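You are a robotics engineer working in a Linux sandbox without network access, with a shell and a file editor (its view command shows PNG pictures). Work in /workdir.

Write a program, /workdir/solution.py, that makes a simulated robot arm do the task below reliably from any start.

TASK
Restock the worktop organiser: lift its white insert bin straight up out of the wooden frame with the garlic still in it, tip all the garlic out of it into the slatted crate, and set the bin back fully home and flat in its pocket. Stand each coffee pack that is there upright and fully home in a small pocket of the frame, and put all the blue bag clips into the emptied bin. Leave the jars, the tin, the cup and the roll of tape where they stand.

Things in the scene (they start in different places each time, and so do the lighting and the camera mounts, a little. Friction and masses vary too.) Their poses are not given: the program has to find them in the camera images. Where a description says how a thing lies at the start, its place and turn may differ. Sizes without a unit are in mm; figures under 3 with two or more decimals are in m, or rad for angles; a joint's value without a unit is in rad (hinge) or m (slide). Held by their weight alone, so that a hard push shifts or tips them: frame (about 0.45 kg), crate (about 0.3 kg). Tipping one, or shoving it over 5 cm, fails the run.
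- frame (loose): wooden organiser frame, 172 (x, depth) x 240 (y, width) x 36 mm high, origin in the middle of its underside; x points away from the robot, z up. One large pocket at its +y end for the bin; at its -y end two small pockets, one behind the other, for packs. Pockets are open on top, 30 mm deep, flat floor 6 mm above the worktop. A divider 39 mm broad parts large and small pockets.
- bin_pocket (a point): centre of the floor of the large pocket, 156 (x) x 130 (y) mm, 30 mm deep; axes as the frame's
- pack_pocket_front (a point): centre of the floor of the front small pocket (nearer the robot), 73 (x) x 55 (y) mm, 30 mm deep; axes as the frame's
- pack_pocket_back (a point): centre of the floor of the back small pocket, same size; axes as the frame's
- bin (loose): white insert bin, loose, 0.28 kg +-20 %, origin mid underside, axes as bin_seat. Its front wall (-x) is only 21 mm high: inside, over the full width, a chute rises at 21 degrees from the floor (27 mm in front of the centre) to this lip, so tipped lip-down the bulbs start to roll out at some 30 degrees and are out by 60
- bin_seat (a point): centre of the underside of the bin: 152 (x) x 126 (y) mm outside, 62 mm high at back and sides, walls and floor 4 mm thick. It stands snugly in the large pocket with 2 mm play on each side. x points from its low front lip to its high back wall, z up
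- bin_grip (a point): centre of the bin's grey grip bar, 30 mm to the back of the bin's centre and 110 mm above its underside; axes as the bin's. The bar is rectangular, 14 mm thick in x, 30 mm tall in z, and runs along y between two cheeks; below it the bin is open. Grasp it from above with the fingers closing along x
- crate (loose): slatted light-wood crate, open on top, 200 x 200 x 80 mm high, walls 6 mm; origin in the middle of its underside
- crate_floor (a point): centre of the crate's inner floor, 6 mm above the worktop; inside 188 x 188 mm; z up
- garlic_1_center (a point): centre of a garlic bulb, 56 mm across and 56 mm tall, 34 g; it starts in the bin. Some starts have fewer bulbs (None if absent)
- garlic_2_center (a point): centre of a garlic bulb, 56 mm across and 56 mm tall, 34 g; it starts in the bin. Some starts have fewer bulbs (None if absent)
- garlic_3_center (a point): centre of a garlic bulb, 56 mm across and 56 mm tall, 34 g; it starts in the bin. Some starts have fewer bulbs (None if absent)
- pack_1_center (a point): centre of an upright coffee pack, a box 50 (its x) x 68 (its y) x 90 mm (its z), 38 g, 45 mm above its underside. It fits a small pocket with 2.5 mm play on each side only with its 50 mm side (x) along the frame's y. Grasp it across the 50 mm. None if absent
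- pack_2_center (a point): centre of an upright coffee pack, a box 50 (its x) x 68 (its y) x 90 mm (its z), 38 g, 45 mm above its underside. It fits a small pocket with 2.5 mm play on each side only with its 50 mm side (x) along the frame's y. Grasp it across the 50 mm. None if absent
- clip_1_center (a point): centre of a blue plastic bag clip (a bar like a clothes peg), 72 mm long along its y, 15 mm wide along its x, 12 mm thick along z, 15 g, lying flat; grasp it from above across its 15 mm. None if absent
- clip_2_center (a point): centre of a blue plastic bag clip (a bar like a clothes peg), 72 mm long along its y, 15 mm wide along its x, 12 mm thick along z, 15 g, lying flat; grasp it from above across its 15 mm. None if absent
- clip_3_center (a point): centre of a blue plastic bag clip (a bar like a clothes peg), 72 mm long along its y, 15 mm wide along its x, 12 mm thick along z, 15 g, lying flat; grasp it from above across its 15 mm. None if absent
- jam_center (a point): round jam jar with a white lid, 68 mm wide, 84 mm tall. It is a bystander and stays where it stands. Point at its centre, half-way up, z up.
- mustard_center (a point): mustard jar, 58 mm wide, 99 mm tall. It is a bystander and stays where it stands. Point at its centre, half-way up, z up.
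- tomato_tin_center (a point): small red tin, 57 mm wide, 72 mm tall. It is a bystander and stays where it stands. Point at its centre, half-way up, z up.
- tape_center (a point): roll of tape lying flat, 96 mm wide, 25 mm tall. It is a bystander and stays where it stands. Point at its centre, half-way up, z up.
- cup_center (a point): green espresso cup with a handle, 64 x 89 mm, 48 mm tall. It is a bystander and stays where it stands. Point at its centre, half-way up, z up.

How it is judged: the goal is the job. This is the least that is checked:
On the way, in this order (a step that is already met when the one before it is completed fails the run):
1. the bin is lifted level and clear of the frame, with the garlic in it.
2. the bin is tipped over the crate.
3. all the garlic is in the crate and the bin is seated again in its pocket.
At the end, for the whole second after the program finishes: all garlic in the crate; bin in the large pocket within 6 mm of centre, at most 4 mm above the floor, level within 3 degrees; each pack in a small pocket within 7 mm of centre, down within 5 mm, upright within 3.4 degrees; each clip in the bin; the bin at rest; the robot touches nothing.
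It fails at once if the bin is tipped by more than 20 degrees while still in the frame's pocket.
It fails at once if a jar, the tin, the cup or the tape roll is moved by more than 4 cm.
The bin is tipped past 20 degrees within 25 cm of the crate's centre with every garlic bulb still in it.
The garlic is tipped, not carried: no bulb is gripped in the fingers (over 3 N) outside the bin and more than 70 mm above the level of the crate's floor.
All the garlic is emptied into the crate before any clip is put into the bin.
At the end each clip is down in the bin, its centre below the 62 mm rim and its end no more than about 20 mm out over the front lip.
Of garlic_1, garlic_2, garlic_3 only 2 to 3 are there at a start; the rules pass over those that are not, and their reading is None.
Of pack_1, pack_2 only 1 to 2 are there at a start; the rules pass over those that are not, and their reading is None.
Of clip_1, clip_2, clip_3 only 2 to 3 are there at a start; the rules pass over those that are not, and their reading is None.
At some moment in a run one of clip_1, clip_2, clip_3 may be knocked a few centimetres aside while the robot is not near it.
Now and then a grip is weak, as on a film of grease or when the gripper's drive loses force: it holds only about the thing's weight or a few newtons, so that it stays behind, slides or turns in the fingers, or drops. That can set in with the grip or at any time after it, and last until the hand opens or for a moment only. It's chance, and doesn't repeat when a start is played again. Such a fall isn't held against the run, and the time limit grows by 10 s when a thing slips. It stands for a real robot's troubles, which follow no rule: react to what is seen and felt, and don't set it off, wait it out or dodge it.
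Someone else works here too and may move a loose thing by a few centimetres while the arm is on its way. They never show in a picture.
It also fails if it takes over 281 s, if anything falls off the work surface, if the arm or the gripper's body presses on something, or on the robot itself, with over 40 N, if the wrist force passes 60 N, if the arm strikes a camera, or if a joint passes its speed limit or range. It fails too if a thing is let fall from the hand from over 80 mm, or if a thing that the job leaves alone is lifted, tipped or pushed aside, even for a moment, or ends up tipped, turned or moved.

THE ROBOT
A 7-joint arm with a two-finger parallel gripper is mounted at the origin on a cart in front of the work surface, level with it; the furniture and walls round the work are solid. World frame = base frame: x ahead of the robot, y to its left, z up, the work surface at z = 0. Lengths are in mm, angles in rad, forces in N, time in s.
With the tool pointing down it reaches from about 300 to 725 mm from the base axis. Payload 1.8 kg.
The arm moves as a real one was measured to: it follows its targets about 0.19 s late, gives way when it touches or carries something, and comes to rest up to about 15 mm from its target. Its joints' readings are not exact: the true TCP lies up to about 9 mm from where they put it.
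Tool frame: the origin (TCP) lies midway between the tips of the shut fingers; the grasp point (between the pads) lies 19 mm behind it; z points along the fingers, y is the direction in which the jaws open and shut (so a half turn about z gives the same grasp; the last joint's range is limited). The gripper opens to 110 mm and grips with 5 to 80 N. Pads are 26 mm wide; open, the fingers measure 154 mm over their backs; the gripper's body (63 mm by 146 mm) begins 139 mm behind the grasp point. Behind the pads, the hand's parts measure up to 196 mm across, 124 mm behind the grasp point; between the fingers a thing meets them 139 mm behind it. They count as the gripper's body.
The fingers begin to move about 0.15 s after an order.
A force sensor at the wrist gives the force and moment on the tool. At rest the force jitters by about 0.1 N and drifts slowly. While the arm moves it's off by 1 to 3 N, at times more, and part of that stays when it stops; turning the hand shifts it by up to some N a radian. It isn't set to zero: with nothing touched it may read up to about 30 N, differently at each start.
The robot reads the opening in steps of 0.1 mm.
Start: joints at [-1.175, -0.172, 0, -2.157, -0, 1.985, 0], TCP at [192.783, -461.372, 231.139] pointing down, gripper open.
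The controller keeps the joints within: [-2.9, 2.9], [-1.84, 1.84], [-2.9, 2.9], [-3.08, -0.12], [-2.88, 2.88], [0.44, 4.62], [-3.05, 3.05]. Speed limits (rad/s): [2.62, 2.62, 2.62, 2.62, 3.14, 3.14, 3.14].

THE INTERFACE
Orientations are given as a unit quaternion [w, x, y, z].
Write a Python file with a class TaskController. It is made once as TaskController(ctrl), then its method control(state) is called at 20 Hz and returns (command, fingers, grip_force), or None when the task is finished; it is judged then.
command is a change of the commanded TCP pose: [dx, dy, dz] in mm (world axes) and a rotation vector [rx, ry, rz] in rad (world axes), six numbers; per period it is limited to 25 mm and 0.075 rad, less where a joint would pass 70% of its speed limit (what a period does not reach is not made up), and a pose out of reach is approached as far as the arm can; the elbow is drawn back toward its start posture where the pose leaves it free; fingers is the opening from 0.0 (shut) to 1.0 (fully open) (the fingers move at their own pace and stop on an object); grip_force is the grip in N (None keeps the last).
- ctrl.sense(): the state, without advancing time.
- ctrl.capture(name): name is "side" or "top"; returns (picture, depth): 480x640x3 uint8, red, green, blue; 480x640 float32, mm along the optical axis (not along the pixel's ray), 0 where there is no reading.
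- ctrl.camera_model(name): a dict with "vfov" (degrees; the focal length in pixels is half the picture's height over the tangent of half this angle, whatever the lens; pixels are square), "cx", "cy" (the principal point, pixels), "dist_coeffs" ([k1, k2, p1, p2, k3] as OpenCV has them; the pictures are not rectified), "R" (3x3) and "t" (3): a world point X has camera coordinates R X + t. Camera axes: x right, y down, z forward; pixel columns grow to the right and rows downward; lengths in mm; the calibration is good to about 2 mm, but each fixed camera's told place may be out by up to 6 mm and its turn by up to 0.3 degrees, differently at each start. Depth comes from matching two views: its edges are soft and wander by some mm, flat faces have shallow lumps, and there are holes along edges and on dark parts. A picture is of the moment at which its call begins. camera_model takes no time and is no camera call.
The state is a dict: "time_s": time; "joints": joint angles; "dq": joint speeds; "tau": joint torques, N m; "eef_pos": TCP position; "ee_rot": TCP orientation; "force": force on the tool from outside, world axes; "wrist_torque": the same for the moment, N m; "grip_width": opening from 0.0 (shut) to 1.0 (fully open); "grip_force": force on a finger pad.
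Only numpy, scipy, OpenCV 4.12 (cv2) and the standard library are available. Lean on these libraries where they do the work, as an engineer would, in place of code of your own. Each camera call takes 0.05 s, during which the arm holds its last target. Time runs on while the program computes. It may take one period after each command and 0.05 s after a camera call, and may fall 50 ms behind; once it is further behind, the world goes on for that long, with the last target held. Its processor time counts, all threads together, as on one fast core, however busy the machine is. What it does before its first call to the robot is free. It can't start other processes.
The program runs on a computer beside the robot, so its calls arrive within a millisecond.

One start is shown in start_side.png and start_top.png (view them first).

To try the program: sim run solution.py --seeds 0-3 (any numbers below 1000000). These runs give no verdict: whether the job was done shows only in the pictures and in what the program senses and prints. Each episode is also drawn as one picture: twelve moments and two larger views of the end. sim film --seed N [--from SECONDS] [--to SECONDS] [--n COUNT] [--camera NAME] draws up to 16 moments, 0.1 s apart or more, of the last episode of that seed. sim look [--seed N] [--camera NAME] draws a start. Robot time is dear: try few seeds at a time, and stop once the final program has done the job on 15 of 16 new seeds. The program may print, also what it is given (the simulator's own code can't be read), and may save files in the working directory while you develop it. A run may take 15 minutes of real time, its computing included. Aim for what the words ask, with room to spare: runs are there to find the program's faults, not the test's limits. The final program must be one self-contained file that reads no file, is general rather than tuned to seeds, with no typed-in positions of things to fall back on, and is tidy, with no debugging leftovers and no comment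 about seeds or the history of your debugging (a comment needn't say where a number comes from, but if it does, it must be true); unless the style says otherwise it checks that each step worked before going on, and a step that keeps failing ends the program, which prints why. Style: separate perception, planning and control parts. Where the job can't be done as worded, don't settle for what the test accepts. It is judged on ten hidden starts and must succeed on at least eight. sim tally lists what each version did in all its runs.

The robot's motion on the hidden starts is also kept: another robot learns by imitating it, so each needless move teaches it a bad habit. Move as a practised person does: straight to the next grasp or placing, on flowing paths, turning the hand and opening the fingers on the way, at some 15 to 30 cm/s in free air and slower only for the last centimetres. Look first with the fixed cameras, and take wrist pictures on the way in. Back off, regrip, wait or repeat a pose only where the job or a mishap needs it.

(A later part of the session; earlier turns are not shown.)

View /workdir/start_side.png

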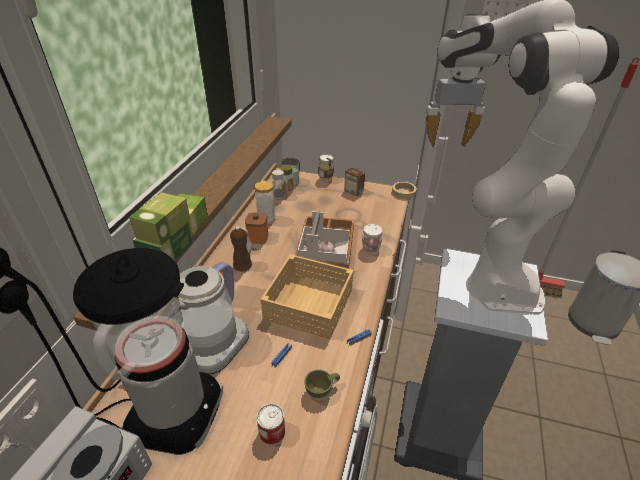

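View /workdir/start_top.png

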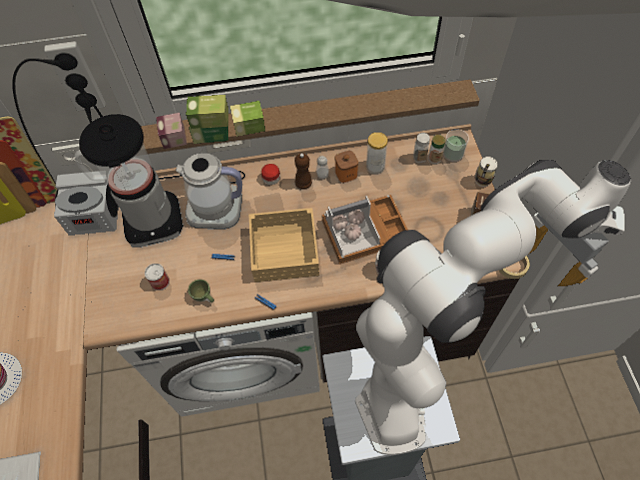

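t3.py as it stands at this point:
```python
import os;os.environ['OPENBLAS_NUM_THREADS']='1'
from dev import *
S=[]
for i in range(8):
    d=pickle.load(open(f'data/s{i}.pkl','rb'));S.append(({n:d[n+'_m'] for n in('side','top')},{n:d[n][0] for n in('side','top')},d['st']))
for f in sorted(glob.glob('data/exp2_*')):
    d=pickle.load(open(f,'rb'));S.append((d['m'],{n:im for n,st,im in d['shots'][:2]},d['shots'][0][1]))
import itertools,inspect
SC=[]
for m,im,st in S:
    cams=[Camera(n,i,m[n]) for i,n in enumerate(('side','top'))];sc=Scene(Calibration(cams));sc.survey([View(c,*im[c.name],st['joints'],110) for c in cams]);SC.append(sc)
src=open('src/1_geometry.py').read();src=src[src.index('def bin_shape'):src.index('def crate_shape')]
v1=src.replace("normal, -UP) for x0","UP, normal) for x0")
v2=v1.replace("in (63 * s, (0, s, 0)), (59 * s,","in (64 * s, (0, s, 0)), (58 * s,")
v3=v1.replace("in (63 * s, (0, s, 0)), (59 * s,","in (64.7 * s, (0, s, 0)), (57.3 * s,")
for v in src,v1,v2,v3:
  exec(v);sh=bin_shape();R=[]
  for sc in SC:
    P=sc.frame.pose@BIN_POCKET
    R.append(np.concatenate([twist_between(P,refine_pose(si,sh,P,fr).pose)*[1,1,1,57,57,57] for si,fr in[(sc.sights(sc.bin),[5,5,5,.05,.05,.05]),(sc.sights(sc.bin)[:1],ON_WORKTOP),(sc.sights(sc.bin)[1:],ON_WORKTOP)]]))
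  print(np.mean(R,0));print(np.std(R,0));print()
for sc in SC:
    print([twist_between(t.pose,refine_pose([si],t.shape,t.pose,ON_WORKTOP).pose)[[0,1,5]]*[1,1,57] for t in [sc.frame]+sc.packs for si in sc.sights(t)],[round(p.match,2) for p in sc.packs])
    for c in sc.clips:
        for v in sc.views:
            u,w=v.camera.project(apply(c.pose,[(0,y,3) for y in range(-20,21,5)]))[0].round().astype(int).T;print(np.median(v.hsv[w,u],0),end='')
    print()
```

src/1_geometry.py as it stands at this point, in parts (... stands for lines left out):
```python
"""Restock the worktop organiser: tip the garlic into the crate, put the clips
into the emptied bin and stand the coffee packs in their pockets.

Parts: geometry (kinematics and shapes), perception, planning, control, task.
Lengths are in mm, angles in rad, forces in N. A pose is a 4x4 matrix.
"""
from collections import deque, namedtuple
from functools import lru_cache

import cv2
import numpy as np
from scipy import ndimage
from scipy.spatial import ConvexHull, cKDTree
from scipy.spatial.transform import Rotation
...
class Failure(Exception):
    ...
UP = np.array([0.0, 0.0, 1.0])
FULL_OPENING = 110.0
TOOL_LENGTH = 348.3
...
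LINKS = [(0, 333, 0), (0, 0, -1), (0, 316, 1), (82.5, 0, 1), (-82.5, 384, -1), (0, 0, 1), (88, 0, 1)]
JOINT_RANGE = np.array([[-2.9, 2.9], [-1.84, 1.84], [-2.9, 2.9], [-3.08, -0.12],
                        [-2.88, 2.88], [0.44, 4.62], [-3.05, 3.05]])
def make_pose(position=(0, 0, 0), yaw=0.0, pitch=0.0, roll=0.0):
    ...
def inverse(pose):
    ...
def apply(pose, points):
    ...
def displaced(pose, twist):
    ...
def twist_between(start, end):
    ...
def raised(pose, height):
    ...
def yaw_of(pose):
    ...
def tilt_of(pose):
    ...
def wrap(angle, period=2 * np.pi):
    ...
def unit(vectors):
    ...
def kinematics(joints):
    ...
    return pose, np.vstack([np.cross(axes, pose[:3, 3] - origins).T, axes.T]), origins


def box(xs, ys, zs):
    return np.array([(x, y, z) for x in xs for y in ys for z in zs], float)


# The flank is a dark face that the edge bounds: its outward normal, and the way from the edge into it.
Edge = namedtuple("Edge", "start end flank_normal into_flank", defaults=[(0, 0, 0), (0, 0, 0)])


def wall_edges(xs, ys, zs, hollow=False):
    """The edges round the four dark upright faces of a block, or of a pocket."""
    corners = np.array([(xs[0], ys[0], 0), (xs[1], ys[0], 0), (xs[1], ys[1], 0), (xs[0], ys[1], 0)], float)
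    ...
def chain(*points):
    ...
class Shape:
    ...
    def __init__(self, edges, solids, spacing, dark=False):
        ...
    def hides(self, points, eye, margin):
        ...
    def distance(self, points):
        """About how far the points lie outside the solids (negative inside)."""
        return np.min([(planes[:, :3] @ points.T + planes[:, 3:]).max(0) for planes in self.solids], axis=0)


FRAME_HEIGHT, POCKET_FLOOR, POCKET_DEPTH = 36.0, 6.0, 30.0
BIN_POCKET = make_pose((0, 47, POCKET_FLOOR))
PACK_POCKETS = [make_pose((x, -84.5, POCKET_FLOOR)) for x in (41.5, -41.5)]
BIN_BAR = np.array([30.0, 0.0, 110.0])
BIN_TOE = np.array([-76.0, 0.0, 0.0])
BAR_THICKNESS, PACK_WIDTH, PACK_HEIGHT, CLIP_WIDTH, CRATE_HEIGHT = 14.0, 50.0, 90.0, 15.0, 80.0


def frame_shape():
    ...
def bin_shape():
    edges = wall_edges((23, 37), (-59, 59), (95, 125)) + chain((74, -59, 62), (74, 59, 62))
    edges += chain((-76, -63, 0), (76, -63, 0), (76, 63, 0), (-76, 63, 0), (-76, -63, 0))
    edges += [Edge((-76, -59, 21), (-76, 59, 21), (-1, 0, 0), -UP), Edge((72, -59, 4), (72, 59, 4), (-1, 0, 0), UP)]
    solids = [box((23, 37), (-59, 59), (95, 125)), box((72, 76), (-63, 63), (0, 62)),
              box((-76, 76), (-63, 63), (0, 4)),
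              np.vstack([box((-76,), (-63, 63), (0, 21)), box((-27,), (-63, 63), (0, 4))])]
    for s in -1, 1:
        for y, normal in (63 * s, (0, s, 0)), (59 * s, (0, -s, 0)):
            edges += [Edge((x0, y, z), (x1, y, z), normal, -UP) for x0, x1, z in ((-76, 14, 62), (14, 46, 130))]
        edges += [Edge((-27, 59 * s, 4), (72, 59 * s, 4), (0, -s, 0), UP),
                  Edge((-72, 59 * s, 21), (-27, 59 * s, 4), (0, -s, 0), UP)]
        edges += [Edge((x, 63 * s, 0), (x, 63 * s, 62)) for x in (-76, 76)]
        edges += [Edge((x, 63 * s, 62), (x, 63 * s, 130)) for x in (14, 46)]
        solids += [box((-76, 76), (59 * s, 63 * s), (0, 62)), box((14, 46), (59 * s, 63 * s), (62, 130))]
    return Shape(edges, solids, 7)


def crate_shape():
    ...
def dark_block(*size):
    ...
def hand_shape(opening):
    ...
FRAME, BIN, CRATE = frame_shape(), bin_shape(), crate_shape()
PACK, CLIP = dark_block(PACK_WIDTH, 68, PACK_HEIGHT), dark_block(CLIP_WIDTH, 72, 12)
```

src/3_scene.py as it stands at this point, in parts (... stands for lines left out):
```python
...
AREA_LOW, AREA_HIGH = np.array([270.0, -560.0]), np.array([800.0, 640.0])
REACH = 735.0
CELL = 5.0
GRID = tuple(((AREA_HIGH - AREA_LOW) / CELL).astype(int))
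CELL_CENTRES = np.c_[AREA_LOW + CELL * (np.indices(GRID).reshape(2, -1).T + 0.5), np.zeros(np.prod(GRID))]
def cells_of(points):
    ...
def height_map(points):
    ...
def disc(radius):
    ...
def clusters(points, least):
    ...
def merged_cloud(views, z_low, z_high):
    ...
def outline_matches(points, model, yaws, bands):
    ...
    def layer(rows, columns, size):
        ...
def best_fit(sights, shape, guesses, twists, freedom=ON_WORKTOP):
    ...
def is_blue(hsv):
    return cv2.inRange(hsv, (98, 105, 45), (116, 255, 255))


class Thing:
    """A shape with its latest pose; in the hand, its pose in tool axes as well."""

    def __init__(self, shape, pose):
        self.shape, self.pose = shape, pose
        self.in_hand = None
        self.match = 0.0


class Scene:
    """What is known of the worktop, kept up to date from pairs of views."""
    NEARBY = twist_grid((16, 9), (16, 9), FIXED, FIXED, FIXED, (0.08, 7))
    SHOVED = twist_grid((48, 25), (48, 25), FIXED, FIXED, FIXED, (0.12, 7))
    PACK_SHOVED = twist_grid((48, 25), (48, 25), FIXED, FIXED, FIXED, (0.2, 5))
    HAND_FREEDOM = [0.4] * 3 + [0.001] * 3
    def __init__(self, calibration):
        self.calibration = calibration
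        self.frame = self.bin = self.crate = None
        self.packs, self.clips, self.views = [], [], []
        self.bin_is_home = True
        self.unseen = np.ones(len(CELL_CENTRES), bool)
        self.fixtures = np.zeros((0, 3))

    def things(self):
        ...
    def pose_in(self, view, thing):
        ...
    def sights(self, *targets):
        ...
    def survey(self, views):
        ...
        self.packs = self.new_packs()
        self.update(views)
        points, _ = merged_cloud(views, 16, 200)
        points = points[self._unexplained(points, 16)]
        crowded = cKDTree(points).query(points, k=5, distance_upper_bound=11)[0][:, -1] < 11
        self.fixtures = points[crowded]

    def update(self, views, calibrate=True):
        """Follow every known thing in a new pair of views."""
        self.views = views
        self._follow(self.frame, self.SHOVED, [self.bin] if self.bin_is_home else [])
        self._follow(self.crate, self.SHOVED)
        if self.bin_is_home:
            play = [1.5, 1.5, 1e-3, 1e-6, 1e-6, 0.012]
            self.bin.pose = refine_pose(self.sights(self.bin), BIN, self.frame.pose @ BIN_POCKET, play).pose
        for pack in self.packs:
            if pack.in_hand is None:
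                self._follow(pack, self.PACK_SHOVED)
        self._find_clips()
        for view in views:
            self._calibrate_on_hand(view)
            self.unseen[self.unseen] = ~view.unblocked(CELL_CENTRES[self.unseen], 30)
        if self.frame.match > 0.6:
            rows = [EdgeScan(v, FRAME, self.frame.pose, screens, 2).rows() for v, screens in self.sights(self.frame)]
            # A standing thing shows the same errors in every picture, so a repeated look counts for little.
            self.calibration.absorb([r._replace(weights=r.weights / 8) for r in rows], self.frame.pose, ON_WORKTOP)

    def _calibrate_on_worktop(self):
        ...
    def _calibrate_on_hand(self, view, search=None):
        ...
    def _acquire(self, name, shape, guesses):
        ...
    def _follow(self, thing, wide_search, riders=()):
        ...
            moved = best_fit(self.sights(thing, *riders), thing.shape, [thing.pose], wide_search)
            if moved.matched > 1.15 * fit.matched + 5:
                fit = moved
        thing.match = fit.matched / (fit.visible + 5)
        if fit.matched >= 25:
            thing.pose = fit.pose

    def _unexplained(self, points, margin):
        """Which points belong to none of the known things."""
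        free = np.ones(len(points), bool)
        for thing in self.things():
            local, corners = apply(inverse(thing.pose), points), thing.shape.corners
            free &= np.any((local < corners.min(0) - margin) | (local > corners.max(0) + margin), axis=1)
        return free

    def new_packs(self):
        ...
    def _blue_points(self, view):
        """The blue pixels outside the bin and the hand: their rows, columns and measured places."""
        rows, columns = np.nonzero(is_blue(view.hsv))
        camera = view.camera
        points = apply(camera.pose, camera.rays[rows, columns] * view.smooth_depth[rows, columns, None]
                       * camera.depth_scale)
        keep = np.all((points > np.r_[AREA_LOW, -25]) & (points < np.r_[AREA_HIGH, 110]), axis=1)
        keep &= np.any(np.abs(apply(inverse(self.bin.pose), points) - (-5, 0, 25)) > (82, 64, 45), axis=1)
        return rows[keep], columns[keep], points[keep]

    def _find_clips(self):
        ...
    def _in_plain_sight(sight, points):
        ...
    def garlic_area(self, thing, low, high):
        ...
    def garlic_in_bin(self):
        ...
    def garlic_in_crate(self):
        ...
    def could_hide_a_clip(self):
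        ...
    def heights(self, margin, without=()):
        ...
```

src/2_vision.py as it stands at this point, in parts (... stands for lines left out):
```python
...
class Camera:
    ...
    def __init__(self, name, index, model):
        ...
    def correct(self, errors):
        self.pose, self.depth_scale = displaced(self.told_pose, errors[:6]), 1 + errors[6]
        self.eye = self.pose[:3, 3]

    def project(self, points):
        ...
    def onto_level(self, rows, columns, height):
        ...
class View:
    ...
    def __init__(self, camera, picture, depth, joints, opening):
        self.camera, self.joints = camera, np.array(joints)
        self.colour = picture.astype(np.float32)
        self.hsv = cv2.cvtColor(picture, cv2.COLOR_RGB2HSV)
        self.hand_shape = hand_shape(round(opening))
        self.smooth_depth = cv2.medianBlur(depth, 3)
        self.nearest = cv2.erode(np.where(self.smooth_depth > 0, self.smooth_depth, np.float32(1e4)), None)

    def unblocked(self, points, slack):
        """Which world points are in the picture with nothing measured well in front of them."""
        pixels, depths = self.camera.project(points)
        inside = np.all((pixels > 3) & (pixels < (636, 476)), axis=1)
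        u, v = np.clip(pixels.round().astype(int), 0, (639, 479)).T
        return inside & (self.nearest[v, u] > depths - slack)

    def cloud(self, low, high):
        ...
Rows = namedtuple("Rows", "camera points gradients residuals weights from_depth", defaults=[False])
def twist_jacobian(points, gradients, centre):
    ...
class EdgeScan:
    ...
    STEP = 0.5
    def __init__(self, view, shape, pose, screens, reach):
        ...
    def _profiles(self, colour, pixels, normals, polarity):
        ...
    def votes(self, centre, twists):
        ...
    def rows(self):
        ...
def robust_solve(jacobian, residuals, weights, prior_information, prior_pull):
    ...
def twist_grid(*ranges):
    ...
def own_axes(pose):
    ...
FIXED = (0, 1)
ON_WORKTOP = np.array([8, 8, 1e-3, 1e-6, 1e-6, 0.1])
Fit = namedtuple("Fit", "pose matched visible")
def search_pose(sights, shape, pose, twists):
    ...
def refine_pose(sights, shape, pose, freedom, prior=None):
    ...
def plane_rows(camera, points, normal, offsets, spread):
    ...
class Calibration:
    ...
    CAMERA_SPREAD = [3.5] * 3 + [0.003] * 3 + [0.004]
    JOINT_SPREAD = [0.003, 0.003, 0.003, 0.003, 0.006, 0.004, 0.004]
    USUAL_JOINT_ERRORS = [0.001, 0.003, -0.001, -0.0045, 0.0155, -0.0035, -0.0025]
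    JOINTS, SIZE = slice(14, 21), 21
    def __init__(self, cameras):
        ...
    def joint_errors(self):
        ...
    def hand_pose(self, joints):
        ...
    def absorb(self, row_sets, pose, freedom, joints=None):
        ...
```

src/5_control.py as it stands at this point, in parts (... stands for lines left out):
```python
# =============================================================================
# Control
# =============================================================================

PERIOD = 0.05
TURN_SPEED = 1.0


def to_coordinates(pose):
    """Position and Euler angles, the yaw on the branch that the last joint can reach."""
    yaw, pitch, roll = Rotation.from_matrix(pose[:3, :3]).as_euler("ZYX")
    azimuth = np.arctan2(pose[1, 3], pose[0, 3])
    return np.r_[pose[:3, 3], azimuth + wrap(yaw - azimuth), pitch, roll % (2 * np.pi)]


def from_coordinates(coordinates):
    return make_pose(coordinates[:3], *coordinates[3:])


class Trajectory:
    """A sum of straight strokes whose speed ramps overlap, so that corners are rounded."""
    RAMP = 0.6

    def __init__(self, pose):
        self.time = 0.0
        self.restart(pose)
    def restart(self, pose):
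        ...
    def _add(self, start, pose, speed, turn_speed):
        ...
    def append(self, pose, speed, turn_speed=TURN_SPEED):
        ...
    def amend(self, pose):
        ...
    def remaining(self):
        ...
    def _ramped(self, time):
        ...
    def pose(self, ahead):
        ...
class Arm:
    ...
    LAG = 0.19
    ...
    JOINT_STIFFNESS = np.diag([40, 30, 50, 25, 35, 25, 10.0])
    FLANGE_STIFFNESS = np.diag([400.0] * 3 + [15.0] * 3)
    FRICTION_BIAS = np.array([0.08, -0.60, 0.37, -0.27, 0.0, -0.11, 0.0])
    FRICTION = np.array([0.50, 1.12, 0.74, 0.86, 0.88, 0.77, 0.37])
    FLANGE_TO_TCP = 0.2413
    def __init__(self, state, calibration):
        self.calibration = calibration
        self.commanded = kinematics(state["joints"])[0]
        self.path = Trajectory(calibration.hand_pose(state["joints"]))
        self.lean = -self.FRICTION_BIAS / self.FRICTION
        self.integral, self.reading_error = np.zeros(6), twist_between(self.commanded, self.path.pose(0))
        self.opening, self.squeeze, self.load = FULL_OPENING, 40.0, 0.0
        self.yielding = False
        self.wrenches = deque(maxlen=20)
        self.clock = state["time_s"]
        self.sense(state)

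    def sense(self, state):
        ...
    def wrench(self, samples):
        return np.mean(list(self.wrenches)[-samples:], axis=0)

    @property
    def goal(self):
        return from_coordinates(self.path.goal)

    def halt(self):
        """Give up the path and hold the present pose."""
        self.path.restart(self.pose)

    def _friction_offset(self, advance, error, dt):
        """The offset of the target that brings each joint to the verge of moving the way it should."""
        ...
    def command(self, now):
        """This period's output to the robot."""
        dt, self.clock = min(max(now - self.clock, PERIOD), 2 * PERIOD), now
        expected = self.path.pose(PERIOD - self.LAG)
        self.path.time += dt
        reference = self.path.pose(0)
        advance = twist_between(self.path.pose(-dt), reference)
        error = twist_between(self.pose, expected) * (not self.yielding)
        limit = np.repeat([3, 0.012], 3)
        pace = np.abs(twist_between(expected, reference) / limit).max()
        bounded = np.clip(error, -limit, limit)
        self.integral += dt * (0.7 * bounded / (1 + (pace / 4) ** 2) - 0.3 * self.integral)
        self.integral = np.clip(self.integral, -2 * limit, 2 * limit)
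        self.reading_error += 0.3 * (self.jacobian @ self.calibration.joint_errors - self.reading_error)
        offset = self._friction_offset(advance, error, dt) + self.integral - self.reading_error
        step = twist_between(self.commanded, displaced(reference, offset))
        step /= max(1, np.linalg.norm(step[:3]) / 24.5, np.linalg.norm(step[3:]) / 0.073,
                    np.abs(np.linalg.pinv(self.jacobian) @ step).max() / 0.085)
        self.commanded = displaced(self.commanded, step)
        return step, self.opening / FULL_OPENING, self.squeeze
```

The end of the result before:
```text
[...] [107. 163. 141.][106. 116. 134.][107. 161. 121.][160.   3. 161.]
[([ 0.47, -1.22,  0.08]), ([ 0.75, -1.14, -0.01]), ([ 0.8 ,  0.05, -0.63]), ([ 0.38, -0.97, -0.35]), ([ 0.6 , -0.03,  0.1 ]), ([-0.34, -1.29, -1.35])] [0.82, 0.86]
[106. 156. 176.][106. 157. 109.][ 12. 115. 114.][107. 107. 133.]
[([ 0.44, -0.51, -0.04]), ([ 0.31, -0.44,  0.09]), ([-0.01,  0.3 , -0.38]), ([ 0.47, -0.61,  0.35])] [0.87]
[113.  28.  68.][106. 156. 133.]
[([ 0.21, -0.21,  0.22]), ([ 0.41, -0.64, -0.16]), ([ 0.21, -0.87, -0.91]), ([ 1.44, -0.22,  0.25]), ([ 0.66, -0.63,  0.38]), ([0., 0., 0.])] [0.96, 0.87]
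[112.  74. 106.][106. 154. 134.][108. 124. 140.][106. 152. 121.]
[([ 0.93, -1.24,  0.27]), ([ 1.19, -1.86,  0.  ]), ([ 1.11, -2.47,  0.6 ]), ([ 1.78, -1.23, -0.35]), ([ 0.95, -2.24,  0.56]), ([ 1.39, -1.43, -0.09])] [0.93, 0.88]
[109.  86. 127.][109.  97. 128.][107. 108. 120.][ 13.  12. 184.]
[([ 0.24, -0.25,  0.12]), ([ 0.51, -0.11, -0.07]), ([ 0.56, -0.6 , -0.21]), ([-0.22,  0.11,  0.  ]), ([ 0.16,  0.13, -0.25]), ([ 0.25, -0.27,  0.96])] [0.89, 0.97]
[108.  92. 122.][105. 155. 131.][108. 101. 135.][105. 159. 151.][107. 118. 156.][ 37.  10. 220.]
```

```bash
cd /workdir; python3 - <<'E'
s=open('src/1_geometry.py').read()
s=s.replace("normal, -UP) for x0","UP, normal) for x0")
s=s.replace("# The flank is a dark face that the edge bounds: its outward normal, and the way from the edge into it.","# Seen from the side that flank_normal points to, the picture is darker towards into_flank.")
open('src/1_geometry.py','w').write(s)
s=open('src/3_scene.py').read()
s=s.replace("(98, 105, 45)","(98, 62, 45)").replace("def update(self, views, calibrate=True):","def update(self, views):")
blk='''        for view in views:
            self._calibrate_on_hand(view)
            self.unseen[self.unseen] = ~view.unblocked(CELL_CENTRES[self.unseen], 30)
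'''
s=s.replace(blk,'').replace("        self._follow(self.frame, self.SHOVED,",blk+"        self._follow(self.frame, self.SHOVED,")
s=s.replace('''        self._find_clips()
        if self.frame''','''        for thing in self.things():
            if thing.in_hand is not None:
                self._follow_in_hand(thing)
        self._find_clips()
        if self.frame''')
s=s.replace('''    def _unexplained(''','''    def _follow_in_hand(self, thing):
        """Refit a held thing, which can slide and turn in the plane of the pads."""
        hand = self.calibration.hand_pose(self.views[-1].joints)
        sights = []
        for view, screens in self.sights(thing):
            travel = hand @ inverse(self.calibration.hand_pose(view.joints))
            sights.append((view.moved(travel), [(shape, travel @ pose) for shape, pose in screens]))
        fit = refine_pose(sights, thing.shape, hand @ thing.in_hand, self.GRIP_FREEDOM)
        if fit.matched < 0.62 * fit.visible:
            slipped = best_fit(sights, thing.shape, [fit.pose], self.SLIPPED, 2 * self.GRIP_FREEDOM)
            if slipped.matched > 1.15 * fit.matched + 8:
                fit = slipped
        thing.match = fit.matched / (fit.visible + 5)
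        if fit.matched >= 25:
            thing.in_hand = inverse(hand) @ fit.pose
        thing.pose = hand @ thing.in_hand

    def _unexplained(''')
s=s.replace("    HAND_FREEDOM =","    SLIPPED = twist_grid(FIXED, (30, 17), (30, 17), (0.36, 19), FIXED, FIXED)\n    GRIP_FREEDOM = np.array([0.25, 1.0, 0.7, 0.012, 0.003, 0.002])\n    HAND_FREEDOM =")
s=s.replace('''        return rows[keep], columns''','''        if self.clip_in_hand:
            keep &= np.linalg.norm(points - self.calibration.hand_pose(view.joints)[:3, 3], axis=1) > 70
        return rows[keep], columns''').replace("        self.bin_is_home = True\n","        self.bin_is_home, self.clip_in_hand = True, False\n")
open('src/3_scene.py','w').write(s)
s=open('src/2_vision.py').read()
s=s.replace('''    def unblocked(''','''    def moved(self, motion):
        """The same view as if the camera had made a rigid motion along with what it shows."""
        view = copy(self)
        view.camera = copy(self.camera)
        view.camera.pose = motion @ self.camera.pose
        return view

    def unblocked(''').replace('''        self.eye = self.pose[:3, 3]
''','''
    @property
    def eye(self):
        return self.pose[:3, 3]
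''')
open('src/2_vision.py','w').write(s)
s=open('src/1_geometry.py').read()
open('src/1_geometry.py','w').write(s.replace("from functools","from copy import copy\nfrom functools"))
E
cat > src/4_planning.py <<'E'
# =============================================================================
# Planning
# =============================================================================

HEADROOM, SIDE_ROOM = 30.0, 15.0
HALF_TURN = make_pose(yaw=np.pi)
Grasp = namedtuple("Grasp", "on_thing opening clearance")


def to_coordinates(pose):
    """Position and Euler angles, the yaw on the branch that the last joint can reach."""
    yaw, pitch, roll = Rotation.from_matrix(pose[:3, :3]).as_euler("ZYX")
    azimuth = np.arctan2(pose[1, 3], pose[0, 3])
    return np.r_[pose[:3, 3], azimuth + wrap(yaw - azimuth), pitch, roll % (2 * np.pi)]


def from_coordinates(coordinates):
    return make_pose(coordinates[:3], *coordinates[3:])


def turning_cost(hand, goal):
    """How far the wrist must turn, with a penalty near the end of its range."""
    yaw = to_coordinates(goal)[3]
    return abs(yaw - to_coordinates(hand)[3]) + 10 * (abs(yaw - np.arctan2(goal[1, 3], goal[0, 3])) > 2.5)


def handier(hand, goal):
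    """The goal or its half turn, whichever the wrist reaches more easily."""
    return min((goal, goal @ HALF_TURN), key=lambda pose: turning_cost(hand, pose))


def route(scene, start, goal, body):
    """Waypoints of the lowest arch from above the start to above the goal that the body (tool axes) clears."""
    heights = scene.heights(SIDE_ROOM)
    stations = np.linspace(to_coordinates(start), to_coordinates(goal), 50)
    for i, station in enumerate(stations):
        points = apply(from_coordinates(station), body)
        lift = (heights[cells_of(points)] + HEADROOM - points[:, 2]).max()
        station[2] += lift if 0 < i < len(stations) - 1 else max(lift, 0)
    profile = np.r_[np.c_[np.arange(len(stations)), stations[:, 2]], [(0, -1e3), (len(stations) - 1, -1e3)]]
    return [from_coordinates(stations[i]) for i in sorted(ConvexHull(profile).vertices)[:-2]]


def roomiest_grasp(scene, thing, options):
    """The first of the (pose on the thing, opening) options that leaves the fingers room, else the roomiest."""
    others = [apply(t.pose, t.shape.points) for t in scene.things() + scene.clips if t is not thing]
    obstacles = np.vstack([scene.fixtures] + others)
    obstacles = obstacles[np.argsort(np.linalg.norm((obstacles - thing.pose[:3, 3])[:, :2], axis=1))[:1200]]
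    grasps = []
    for on_thing, opening in options:
        distances = hand_shape(opening).distance(apply(inverse(thing.pose @ on_thing), obstacles))
        grasps.append(Grasp(on_thing, opening, np.partition(distances, 2)[2]))
        if grasps[-1].clearance > 8:
            break
    return max(grasps, key=lambda grasp: grasp.clearance)


def clip_grasp(scene, clip):
    return roomiest_grasp(scene, clip, [(make_pose((0, along, -3), np.pi / 2, 0, np.pi), opening)
                                        for along in (0, -10, 10, -20, 20) for opening in (40, 28)])


def pack_grasp(scene, pack):
    return roomiest_grasp(scene, pack, [(make_pose((0, along, 15), np.pi / 2, 0, np.pi), opening)
                                        for along in (0, -10, 10) for opening in (74, 64)])


def pouring_frame(scene):
    """The crate's pose, turned so that x points sideways, away from the organiser.

    Tipping the lip towards the robot would fold the arm into itself, so the bin is turned a quarter first.
    """
    away = np.copysign(np.pi / 2, scene.crate.pose[1, 3] - scene.frame.pose[1, 3])
    return make_pose(scene.crate.pose[:3, 3], away + wrap(yaw_of(scene.crate.pose) - away, np.pi / 2))


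def tipped_bin(scene, degrees):
    """The bin's pose at a stage of pouring: its lip low over the crate's middle, its underside clear of the wall."""
    x = np.interp(degrees, (0, 28), (10, 22))
    z = np.interp(degrees, (0, 15, 30, 65), (CRATE_HEIGHT + HEADROOM + 2, 90, 68, 70))
    return pouring_frame(scene) @ make_pose((x, 0, z), 0, -np.radians(degrees)) @ make_pose(-BIN_TOE)


def bin_grasp(scene):
    """The grip on the bar from which the wrist can make the turn to the crate."""
    options = [make_pose(BIN_BAR - 22 * UP, yaw, 0, np.pi) for yaw in (-np.pi / 2, np.pi / 2)]
    return Grasp(max(options, key=lambda on_bin: (tipped_bin(scene, 0) @ on_bin)[0, 0]), 44, np.inf)


def clip_release(scene, number):
    """Where the hand lets go of a clip: side by side, lengthwise in the bin, in front of the bar."""
    return scene.bin.pose @ make_pose((-12, (-17, 17, 0)[number % 3], 24), 0, 0, np.pi)


def pack_pocket_of(scene, pack):
    """The pocket in which the pack stands upright and fully home, if any."""
    for pocket in PACK_POCKETS:
        offset = apply(inverse(scene.frame.pose @ pocket), pack.pose[:3, 3]) - PACK_HEIGHT / 2 * UP
        if np.all(np.abs(offset) < (6, 6, 5)) and tilt_of(pack.pose) < 0.06:
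            return pocket
    return None


def free_pack_pocket(scene):
    taken = [pack_pocket_of(scene, pack) for pack in scene.packs if pack.in_hand is None]
    return next(pocket for pocket in PACK_POCKETS if not any(pocket is other for other in taken))


E
sed -i 's/for x in (41.5, -41.5)/for x in (-41.5, 41.5)/' src/1_geometry.py
python3 - <<'E'
s=open('/workdir/src/5_control.py').read()
a=s.index('def to_coordinates');b=s.index('class Trajectory')
open('/workdir/src/5_control.py','w').write(s[:a]+s[b:])
E
cat > src/6_task.py <<'E'
# =============================================================================
# Task: each step is a generator that yields once per control period
# =============================================================================

FAST, MODERATE, SLOW = 250.0, 100.0, 45.0
TRIES = 5


class Mishap(Exception):
    """A step went wrong in a way that another try may mend."""


class Skills:
    """Looking, moving, picking and placing."""

    def __init__(self, ctrl, arm, scene):
        self.ctrl, self.arm, self.scene = ctrl, arm, scene
        self.held = self.held_width = None

    def tick(self):
        yield
        if self.held and self.arm.width < self.held_width - 5:
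            raise Mishap("it slipped out of the fingers")

    def until(self, condition, timeout=20.0):
        deadline = self.arm.path.time + timeout
        while not condition() and self.arm.path.time < deadline:
            yield from self.tick()

    def until_remaining(self, seconds):
        yield from self.until(lambda: self.arm.path.remaining() <= seconds)

    def settle(self, tolerance):
        arm = self.arm
        yield from self.until_remaining(-0.45)
        yield from self.until(lambda: arm.distance_to(arm.goal) < tolerance and arm.speed < 20, 1.2)

    def take_views(self):
        views = []
        for camera in self.scene.calibration.cameras:
            if views:
                yield from self.tick()
            state = self.ctrl.sense()
            views.append(View(camera, *self.ctrl.capture(camera.name), state["joints"],
                              state["grip_width"] * FULL_OPENING))
        return views

    def look(self):
        self.scene.update((yield from self.take_views()))

    def set_out(self, goal):
        """Start along an arch that ends above the goal, and return that end."""
        arm = self.arm
        body = np.vstack([hand_shape(round(arm.opening)).points[::3], np.zeros(3)])
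        if self.held:
            body = np.vstack([body, apply(self.held.in_hand, self.held.shape.points[::2])])
        waypoints = route(self.scene, arm.goal, goal, body)
        arm.path.append(waypoints[0], MODERATE if self.held is self.scene.bin else 1.4 * MODERATE)
        for waypoint in waypoints[1:]:
            arm.path.append(waypoint, FAST)
        return waypoints[-1]

    def travel(self, target):
        """Head for target(), which is asked again after a look on the way. Returns the height of the last turn."""
        above = self.set_out(target())
        arrival = self.arm.path.end
        self.arm.path.append(target(), 0.8 * MODERATE)
        if arrival - self.arm.path.time > 0.8:
            yield from self.until(lambda: self.arm.path.time > arrival - 0.5)
            yield from self.look()
            self.arm.path.amend(target())
        return above[2, 3]

    def reach(self, target):
        """Move to target(), checking just above it that it is still there. Returns whether the way was free."""
        arm = self.arm
        for _ in range(TRIES):
            height = yield from self.travel(target)
            yield from self.until(lambda: arm.pose[2, 3] < height + 22 and arm.distance_to(arm.goal, 2) < 25)
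            yield from self.look()
            shift = twist_between(arm.goal, target())
            if np.linalg.norm(shift[:3]) < 6 and np.linalg.norm(shift[3:]) < 0.15:
                arm.path.amend(target())
                return (yield from self.feel(5.0)) is None
            arm.halt()
        raise Mishap("it does not stay in one place")

    def feel(self, limit):
        """Follow the path until it ends or something pushes back; then return the wrench from before the touch."""
        arm = self.arm
        while arm.path.remaining() > -0.6:
            yield from self.tick()
            before = np.median(list(arm.wrenches)[-12:-2], axis=0)
            if arm.wrench(1)[2] - before[2] > limit:
                arm.halt()
                return before
        return None

    def pick(self, locate, grasp, width, squeeze):
        """Grip the thing that locate() gives."""
        arm = self.arm
        yield from self.until(lambda: arm.path.remaining() < 0.1)
        start = arm.goal

        def target():
            thing = locate()
            goal = thing.pose @ grasp.on_thing
            return goal if thing is self.scene.bin else handier(start, goal)

        arm.open_when_clear(grasp.opening)
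        if not (yield from self.reach(target)) and arm.distance_to(target()) > 6:
            raise Mishap("the fingers met something on the way down")
        yield from self.settle(2.5)
        thing = locate()
        arm.opening, arm.squeeze = 0.0, squeeze
        yield from self.until(lambda: arm.pad_force > 0.6 * squeeze or arm.width < width - 5, 1.2)
        yield from self.tick()
        if abs(arm.width - width) > 5:
            raise Mishap(f"the fingers closed to {arm.width:.0f} mm instead of {width:.0f} mm")
        thing.in_hand = centred_between_pads(inverse(arm.pose) @ thing.pose)
        self.held, self.held_width = thing, arm.width

    def release(self, opening):
        arm, thing = self.arm, self.held
        if thing:
            thing.pose, thing.in_hand = arm.pose @ thing.in_hand, None
        self.held, arm.opening, arm.load = None, opening, 0.0
        yield from self.until(lambda: arm.width > opening - 3, 1.0)

    def insert(self, home):
        """Lower the held thing to home(), its pose on the floor of a pocket."""
        arm, thing = self.arm, self.held
        correction = np.zeros(6)

        def target(height=POCKET_DEPTH + 10):
            return displaced(raised(home(), height) @ inverse(thing.in_hand), correction)

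        yield from self.travel(target)
        for _ in range(2 * TRIES):
            yield from self.until_remaining(-0.35)
            yield from self.look()
            arm.path.amend(target())
            yield from self.settle(1.2)
            arm.path.append(target(-5), SLOW)
            before = yield from self.feel(2.5)
            height = (arm.pose @ thing.in_hand - home())[2, 3]
            if before is None or height < 5:
                return
            correction[:2] += 2.2 * (yield from self.way_off_the_rim(before, home()))
            print(f"caught {height:.0f} mm above the pocket's floor; shifting by {correction[:2].round(1)} mm")
            arm.path.append(raised(arm.pose, POCKET_DEPTH + 8 - height), MODERATE)
        raise Failure("it does not go into its pocket")

    def way_off_the_rim(self, before, home):
        """Press lightly, and tell from the moment on which side the held thing rests on the rim."""
        arm = self.arm
        arm.path.append(raised(arm.pose, -4), SLOW)
        yield from self.until_remaining(-0.9)
        force, moment = np.split(arm.wrench(6) - before, 2)
        sensor = apply(arm.pose, (0, 0, -SENSOR_BEHIND_TCP))
        lever = np.cross(force, 1e3 * moment) / (force @ force)
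        contact = sensor + lever + force * (FRAME_HEIGHT - (sensor + lever)[2]) / max(force[2], 1)
        side = apply(inverse(home), contact)[:2] / np.abs(self.held.shape.corners[:, :2]).max(0)
        print('DBG contact', side, force, moment)
        return -home[:2, :2] @ (side / np.abs(side).max())


class Job:
    """The steps of the job in order, each checked and tried again after a mishap."""

    def __init__(self, ctrl, arm, scene):
        self.arm, self.scene, self.do = arm, scene, Skills(ctrl, arm, scene)
        self.clips_binned = 0

    def run(self):
        scene = self.scene
        scene.survey((yield from self.do.take_views()))
        yield from self.empty_bin()
        for pack in scene.packs:
            yield from self.stow_pack(pack)
        while scene.clips:
            yield from self.stow_clip(max(scene.clips, key=lambda c: c.match))
        self.do.set_out(raised(self.arm.goal, 130))
        yield from self.do.settle(5)
        yield from self.do.look()
        print('DBG end', scene.could_hide_a_clip(), len(scene.clips), scene.garlic_in_bin(), scene.garlic_in_crate())

    def empty_bin(self):
        arm, scene, do = self.arm, self.scene, self.do
        yield from do.pick(lambda: scene.bin, bin_grasp(scene), BAR_THICKNESS, 70)
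        scene.bin_is_home, arm.load = False, 3.5
        yield from self.pour()
        yield from do.insert(lambda: scene.frame.pose @ BIN_POCKET)
        yield from do.release(36)
        scene.bin_is_home = True

    def pour(self):
        arm, scene, do = self.arm, self.scene, self.do

        def hand_at(degrees):
            return tipped_bin(scene, degrees) @ inverse(scene.bin.in_hand)

        yield from do.travel(lambda: hand_at(0))
        yield from do.until_remaining(0.1)
        yield from do.look()
        arm.path.amend(hand_at(0))
        for degrees in 15, 30, 42, 54, 66:
            arm.path.append(hand_at(degrees), FAST, 0.6)
        yield from do.until_remaining(-0.9)
        arm.load = 2.7
        yield from do.look()
        print('DBG garlic', scene.garlic_in_bin(), scene.garlic_in_crate())
        for degrees in 48, 30, 15, 0:
            arm.path.append(raised(hand_at(degrees), 10), FAST)
        yield from do.until_remaining(0.1)

    def stow_pack(self, pack):
        arm, scene, do = self.arm, self.scene, self.do
        yield from do.pick(lambda: pack, pack_grasp(scene, pack), PACK_WIDTH, 30)
        seat = raised(free_pack_pocket(scene), PACK_HEIGHT / 2)
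        seat = min((seat, seat @ HALF_TURN),
                   key=lambda pose: turning_cost(arm.pose, scene.frame.pose @ pose @ inverse(pack.in_hand)))
        yield from do.insert(lambda: scene.frame.pose @ seat)
        yield from do.release(PACK_WIDTH + 10)
        pack.pose = scene.frame.pose @ seat

    def stow_clip(self, clip):
        arm, scene, do = self.arm, self.scene, self.do

        def locate():
            nonlocal clip
            distances = [np.linalg.norm((other.pose - clip.pose)[:3, 3]) for other in scene.clips]
            if min(distances, default=np.inf) > 90:
                raise Mishap("the clip is no longer there")
            clip = scene.clips[np.argmin(distances)]
            return clip

        yield from do.pick(locate, clip_grasp(scene, clip), CLIP_WIDTH, 25)
        scene.clips.remove(clip)
        scene.clip_in_hand, start = True, arm.pose
        yield from do.reach(lambda: handier(start, clip_release(scene, self.clips_binned)))
        yield from do.release(CLIP_WIDTH + 10)
        scene.clip_in_hand = False
        self.clips_binned += 1


class TaskController:
    def __init__(self, ctrl):
        self.ctrl = ctrl
        calibration = Calibration([Camera(name, i, ctrl.camera_model(name)) for i, name in enumerate(("side", "top"))])
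        self.arm = Arm(ctrl.sense(), calibration)
        self.job = Job(ctrl, self.arm, Scene(calibration))
        self.steps = self.job.run()

    def control(self, state):
        self.arm.sense(state)
        try:
            next(self.steps)
        except StopIteration:
            return None
        except Failure as failure:
            print(f"Stopped: {failure}")
            return None
        return self.arm.command(self.ctrl.sense()["time_s"])
E
python3 - <<'E'
s=open('/workdir/src/5_control.py').read()
s=s.replace('''    def halt(self):''','''    def distance_to(self, pose, axes=3):
        return np.linalg.norm((self.pose - pose)[:axes, 3])

    def open_when_clear(self, opening):
        """Set the opening on the way, but do not spread the fingers until they have left their present place."""
        self.narrow = self.pose, self.opening
        self.opening = opening

    def halt(self):''').replace("        self.yielding = False\n","        self.yielding, self.narrow = False, None\n")
s=s.replace('''        return step, self.opening / FULL_OPENING, self.squeeze''','''        if self.narrow and (self.distance_to(self.narrow[0]) > 60 or self.path.remaining() < 1.0):
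            self.narrow = None
        opening = min(self.opening, self.narrow[1]) if self.narrow else self.opening
        return step, opening / FULL_OPENING, self.squeeze''').replace("TURN_SPEED = 1.0\n","TURN_SPEED = 1.0\nSENSOR_BEHIND_TCP = 241.0\n")
open('/workdir/src/5_control.py','w').write(s)
s=open('/workdir/src/4_planning.py').read()
s=s.replace('''def pouring_frame''','''def centred_between_pads(in_hand):
    """A thing's pose in tool axes once the closing pads have centred it and squared its x faces."""
    across = in_hand[:3, 0]
    return displaced(in_hand, np.r_[0, 0, 0, np.cross(across, (0, np.sign(across[1]), 0))])


def pouring_frame''')
s=s.replace('''def centred_between_pads(in_hand):''','''def centred_between_pads(in_hand, grasp):''').replace('''    return displaced(in_hand, np.r_[0, 0, 0, np.cross(across, (0, np.sign(across[1]), 0))])
''','''    squared = displaced(np.eye(4), np.r_[0, 0, 0, np.cross(across, (0, np.sign(across[1]), 0))]) @ in_hand
    squared[1, 3] -= (squared @ grasp.on_thing)[1, 3]
    return squared
''')
open('/workdir/src/4_planning.py','w').write(s)
E
sed -i 's/centred_between_pads(inverse(arm.pose) @ thing.pose)/centred_between_pads(inverse(arm.pose) @ thing.pose, grasp)/' src/6_task.py
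cat > rec_tail.py <<'E'


import pickle, traceback, time as _time
np.set_printoptions(precision=1, suppress=True, linewidth=200)
_Base = TaskController
class _Ctrl:
    def __init__(s, c): s.c, s.shots = c, []
    def sense(s): return s.c.sense()
    def camera_model(s, n): return s.c.camera_model(n)
    def capture(s, n):
        st = s.c.sense(); im = s.c.capture(n); s.shots.append((n, st, im)); return im
class TaskController(_Base):
    def __init__(s, ctrl):
        super().__init__(_Ctrl(ctrl)); s.log = []; s.looks = []; s.was = None
    def control(s, st):
        n = len(s.ctrl.shots)
        try: out = super().control(st)
        except Exception: print(traceback.format_exc()); out = None
        sc, a, do = s.job.scene, s.arm, s.job.do
        s.log.append((st, a.path.pose(-.19), a.commanded, a.pose, a.opening))
        if len(s.ctrl.shots) > n and n % 2:
            nm = {id(FRAME): 'FRAME', id(BIN): 'BIN', id(CRATE): 'CRATE', id(PACK): 'PACK', id(CLIP): 'CLIP'}
            s.looks.append((n - 1, sc.calibration.errors.copy(), [(nm[id(t.shape)], t.pose, t.in_hand, t.match) for t in sc.things() + sc.clips]))
        if do.held is not s.was:
            t = do.held or s.was; k = 'bin' if t.shape is BIN else 'pack' if t.shape is PACK else 'clip'
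            print('  %.1f %s %s w%.1f at' % (st['time_s'], 'got' if do.held else 'put', k, a.width), a.pose[:3, 3], 'frame', sc.frame.pose[:2, 3], 'rel', apply(inverse(sc.frame.pose), t.pose[:3, 3]), 'm%.2f' % t.match)
            s.was = do.held
        if out is None:
            m = {n: s.ctrl.camera_model(n) for n in ('top', 'side')}; key = int(m['top']['t'][0] * 100); print('key', key)
            pickle.dump(dict(log=s.log, shots=s.ctrl.shots, looks=s.looks, m=m), open('/workdir/data/r%d.pkl' % key, 'wb'))
        return out
E
cat > build.sh <<'E'
cd /workdir; cat src/*.py > solution.py; cat solution.py rec_tail.py > rec.py
E
sh build.sh; sim run rec.py --seeds 0-1
```

```text
seed 0: stopped at 59.20 s: the program stopped with an error, or used up its computing time (59.2 s, 0.45 s of it while the program computed)
  peaks (forces smoothed over 0.04 s; joint_speed as a share of its limit): {'wrist_N': 11.09, 'joint_speed': 0.43}; upsets: ['clip_1 knocked at 49.5 s']
  printed:
    Traceback (most recent call last):
      File "/workdir/rec.py", line 1335, in control
        pickle.dump(dict(log=s.log, shots=s.ctrl.shots, looks=s.looks, m=m), open('/workdir/data/r%d.pkl' % key, 'wb'))
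        ~~~~~~~~~~~^^^^^^^^^^^^^^^^^^^^^^^^^^^^^^^^^^^^^^^^^^^^^^^^^^^^^^^^^^^^^^^^^^^^^^^^^^^^^^^^^^^^^^^^^^^^^^^^^^^^
    OSError: [Errno 27] File too large
      6.0 got bin w11.6 at [601.3 239.1  94. ] frame [561.8 199.8] rel [-0.4 47.2  6. ] m0.00
    DBG garlic 0.0 12.437151741577079
      18.6 put bin w11.6 at [601.  240.6  93.7] frame [562.1 200.5] rel [-0.5 47.3  5.9] m0.63
      23.7 got pack w47.5 at [ 505.4 -305.9   60.5] frame [562.3 200.6] rel [  40.6 -507.2   45. ] m0.91
    DBG contact [0.7 0.2] [-1.6  0.2  6.7] [ 0.1  0.6 -0. ]
    caught 29 mm above the pocket's floor; shifting by [2.3 0. ] mm
    DBG contact [0.7 0.2] [-1.3 -0.2  5.4] [-0.1  0.5 -0. ]
    caught 28 mm above the pocket's floor; shifting by [4.5 0.2] mm
    DBG contact [-0.2  0.6] [-1.1 -0.2  5.2] [-0.2  0.3 -0. ]
    caught 29 mm above the pocket's floor; shifting by [4.4 2.5] mm
    DBG contact [0.2 0.4] [-0.8 -0.5  4.6] [-0.2  0.3 -0. ]
    caught 29 mm above the pocket's floor; shifting by [6.  4.4] mm
    DBG contact [ 0.1 -0.4] [-1.2 -0.3  5.2] [-0.1  0.4  0. ]
    caught 28 mm above the pocket's floor; shifting by [6.  2.2] mm
    DBG contact [ 0.4 -0. ] [-0.8 -0.4  5.1] [-0.1  0.3  0. ]
    caught 29 mm above the pocket's floor; shifting by [8.1 1.5] mm
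    DBG contact [ 0.3 -0.2] [-1.1 -0.3  5.1] [-0.1  0.4  0. ]
    caught 29 mm above the pocket's floor; shifting by [10.1  0.1] mm
    DBG contact [-0.3 -0.4] [-1.1 -0.3  4.6] [-0.   0.3  0. ]
    caught 29 mm above the pocket's floor; shifting by [ 8.3 -1.8] mm
    DBG contact [-0.5  0.3] [-1.2 -0.1  4.8] [-0.1  0.4  0. ]
    caught 29 mm above the pocket's floor; shifting by [ 6.4 -0.1] mm
    DBG contact [-0.7  0.5] [-1.3  0.1  5.1] [-0.1  0.3  0. ]
    caught 29 mm above the pocket's floor; shifting by [4.5 1.7] mm
    Stopped: it does not go into its pocket
    key 17566
seed 1: stopped at 60.02 s: the program stopped with an error, or used up its computing time (60.02 s, 0.47 s of it while the program computed)
  peaks (forces smoothed over 0.04 s; joint_speed as a share of its limit): {'wrist_N': 10.67, 'joint_speed': 0.45}; upsets: ['clip_3 knocked at 41.4 s']
  printed:
    Traceback (most recent call last):
      File "/workdir/rec.py", line 1335, in control
        pickle.dump(dict(log=s.log, shots=s.ctrl.shots, looks=s.looks, m=m), open('/workdir/data/r%d.pkl' % key, 'wb'))
        ~~~~~~~~~~~^^^^^^^^^^^^^^^^^^^^^^^^^^^^^^^^^^^^^^^^^^^^^^^^^^^^^^^^^^^^^^^^^^^^^^^^^^^^^^^^^^^^^^^^^^^^^^^^^^^^
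    OSError: [Errno 27] File too large
      4.6 got bin w11.6 at [541.6 -46.1  91.5] frame [521.1 -97.4] rel [-0.9 47.   6. ] m0.00
    DBG garlic 0.0 3423.370388502586
    DBG contact [-1.5 -0.6] [-1.  -0.2  5.1] [-0.4  1.  -0. ]
    caught 29 mm above the pocket's floor; shifting by [2.  1.3] mm
      18.2 put bin w11.6 at [543.8 -45.   91.3] frame [519.4 -97.4] rel [ 1.6 47.9  6.8] m0.64
      22.9 got pack w47.6 at [404.5 416.1  60.4] frame [518.9 -96.8] rel [-17.7 524.3  45. ] m0.97
    DBG contact [-0.9  0.3] [-1.3  0.1  7.5] [0.1 0.6 0. ]
    caught 27 mm above the pocket's floor; shifting by [ 2.3 -0.4] mm
    DBG contact [ 0.2 -0.1] [-1.2 -0.2  4.6] [-0.1  0.4  0. ]
    caught 27 mm above the pocket's floor; shifting by [ 0. -0.] mm
    DBG contact [-0.1 -0.4] [-1.1  0.2  4.3] [-0.   0.3  0. ]
    caught 28 mm above the pocket's floor; shifting by [0.  2.2] mm
    DBG contact [-0.1 -0.1] [-0.9 -0.   4.2] [-0.   0.3  0. ]
    caught 28 mm above the pocket's floor; shifting by [0.4 4.5] mm
    DBG contact [-0.6  1.5] [-1.   0.4  5. ] [0.3 0.4 0. ]
    caught 27 mm above the pocket's floor; shifting by [1.7 2.5] mm
    DBG contact [-0.  -0.3] [-0.9  0.6  5.4] [0.1 0.3 0. ]
    caught 28 mm above the pocket's floor; shifting by [1.6 4.7] mm
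    DBG contact [-0.8  1.1] [-1.3  0.2  5.2] [0.2 0.5 0. ]
    caught 28 mm above the pocket's floor; shifting by [3.5 2.8] mm
    DBG contact [-0.4  1.5] [-0.9  0.4  4.9] [0.3 0.4 0. ]
    caught 28 mm above the pocket's floor; shifting by [4.5 0.8] mm
    DBG contact [-0.  -0.5] [-0.6  0.6  4.5] [ 0.1  0.2 -0. ]
    caught 29 mm above the pocket's floor; shifting by [4.3 3. ] mm
    DBG contact [ 0.1 -0.1] [-0.7  0.1  4.4] [-0.   0.2 -0. ]
    caught 29 mm above the pocket's floor; shifting by [2.8 4.9] mm
    Stopped: it does not go into its pocket
    key 17478
seed 0 drawn, picture: /workdir/pics/film_15_0.png
seed 1 drawn, picture: /workdir/pics/film_15_1.png
2 run
```

View /workdir/pics/film_15_0.png

```bash
cd /workdir; ls -la data; sim film --seed 0 --from 23 --to 31 --n 4 --camera top
```

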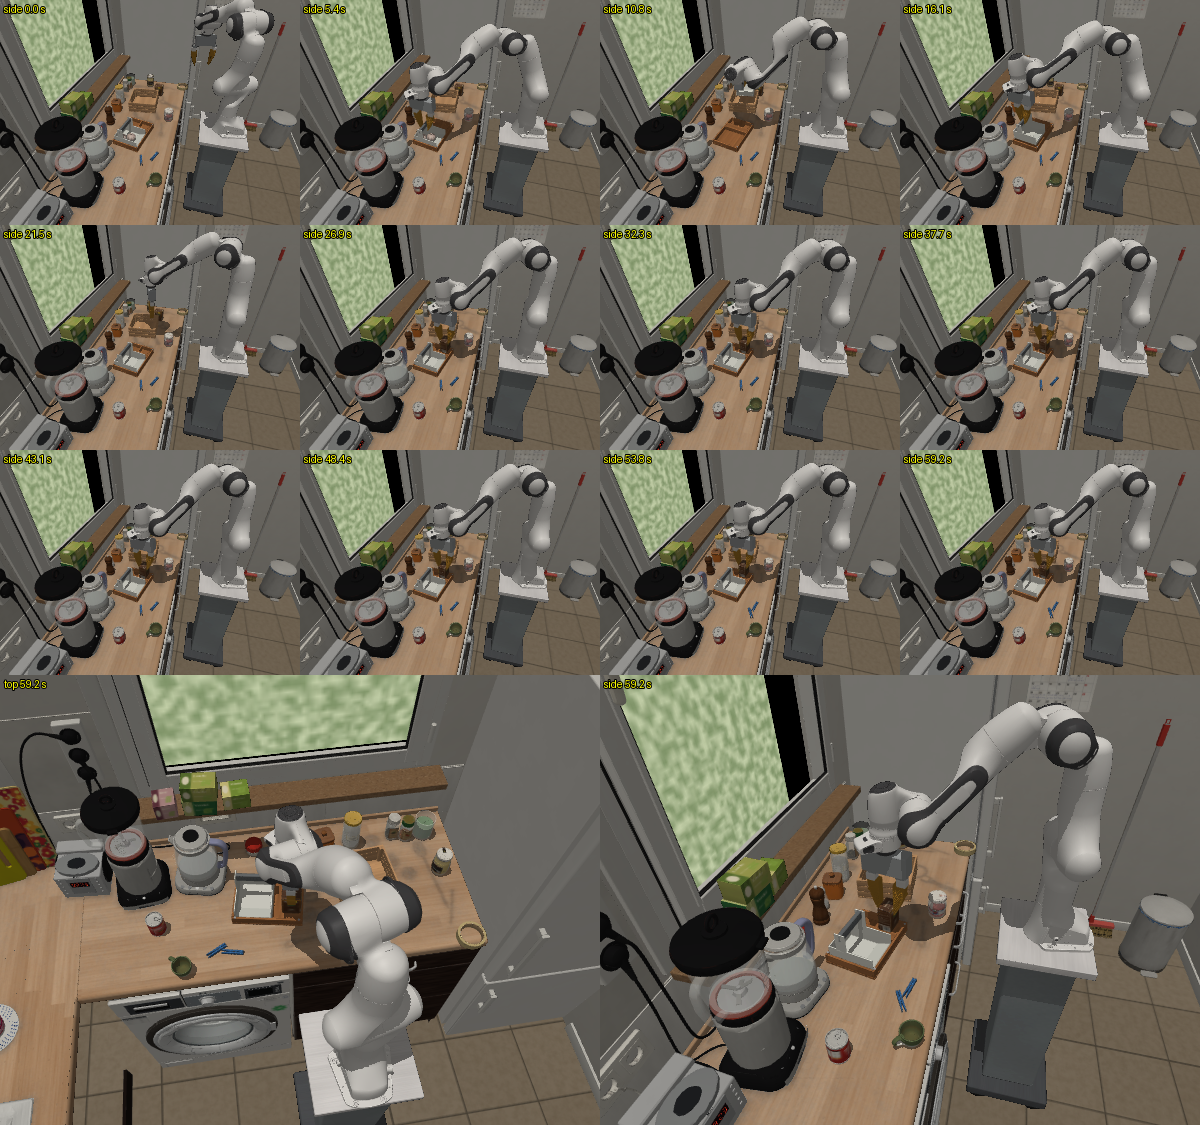

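```text
total 516140
drwxr-xr-x 2 agent agent     4096 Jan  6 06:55 .
drwxr-xr-x 5 agent agent     4096 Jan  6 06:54 ..
-rw-r--r-- 1 agent agent 39287198 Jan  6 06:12 exp1.pkl
-rw-r--r-- 1 agent agent 62938653 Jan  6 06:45 exp2_16100.pkl
-rw-r--r-- 1 agent agent 62938653 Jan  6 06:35 exp2_16239.pkl
-rw-r--r-- 1 agent agent 62938653 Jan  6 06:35 exp2_17012.pkl
-rw-r--r-- 1 agent agent 62938653 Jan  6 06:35 exp2_17523.pkl
-rw-r--r-- 1 agent agent 67108864 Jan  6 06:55 r17478.pkl
-rw-r--r-- 1 agent agent 67108864 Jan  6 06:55 r17566.pkl
-rw-r--r-- 1 agent agent 12904390 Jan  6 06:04 s0.pkl
-rw-r--r-- 1 agent agent 12904390 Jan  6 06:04 s1.pkl
-rw-r--r-- 1 agent agent 12904390 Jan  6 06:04 s2.pkl
-rw-r--r-- 1 agent agent 12904390 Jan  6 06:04 s3.pkl
-rw-r--r-- 1 agent agent 12904390 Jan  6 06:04 s4.pkl
-rw-r--r-- 1 agent agent 12904390 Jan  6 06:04 s5.pkl
-rw-r--r-- 1 agent agent 12904390 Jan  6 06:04 s6.pkl
-rw-r--r-- 1 agent agent 12904390 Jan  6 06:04 s7.pkl
picture: /workdir/pics/part_0_0.png
```

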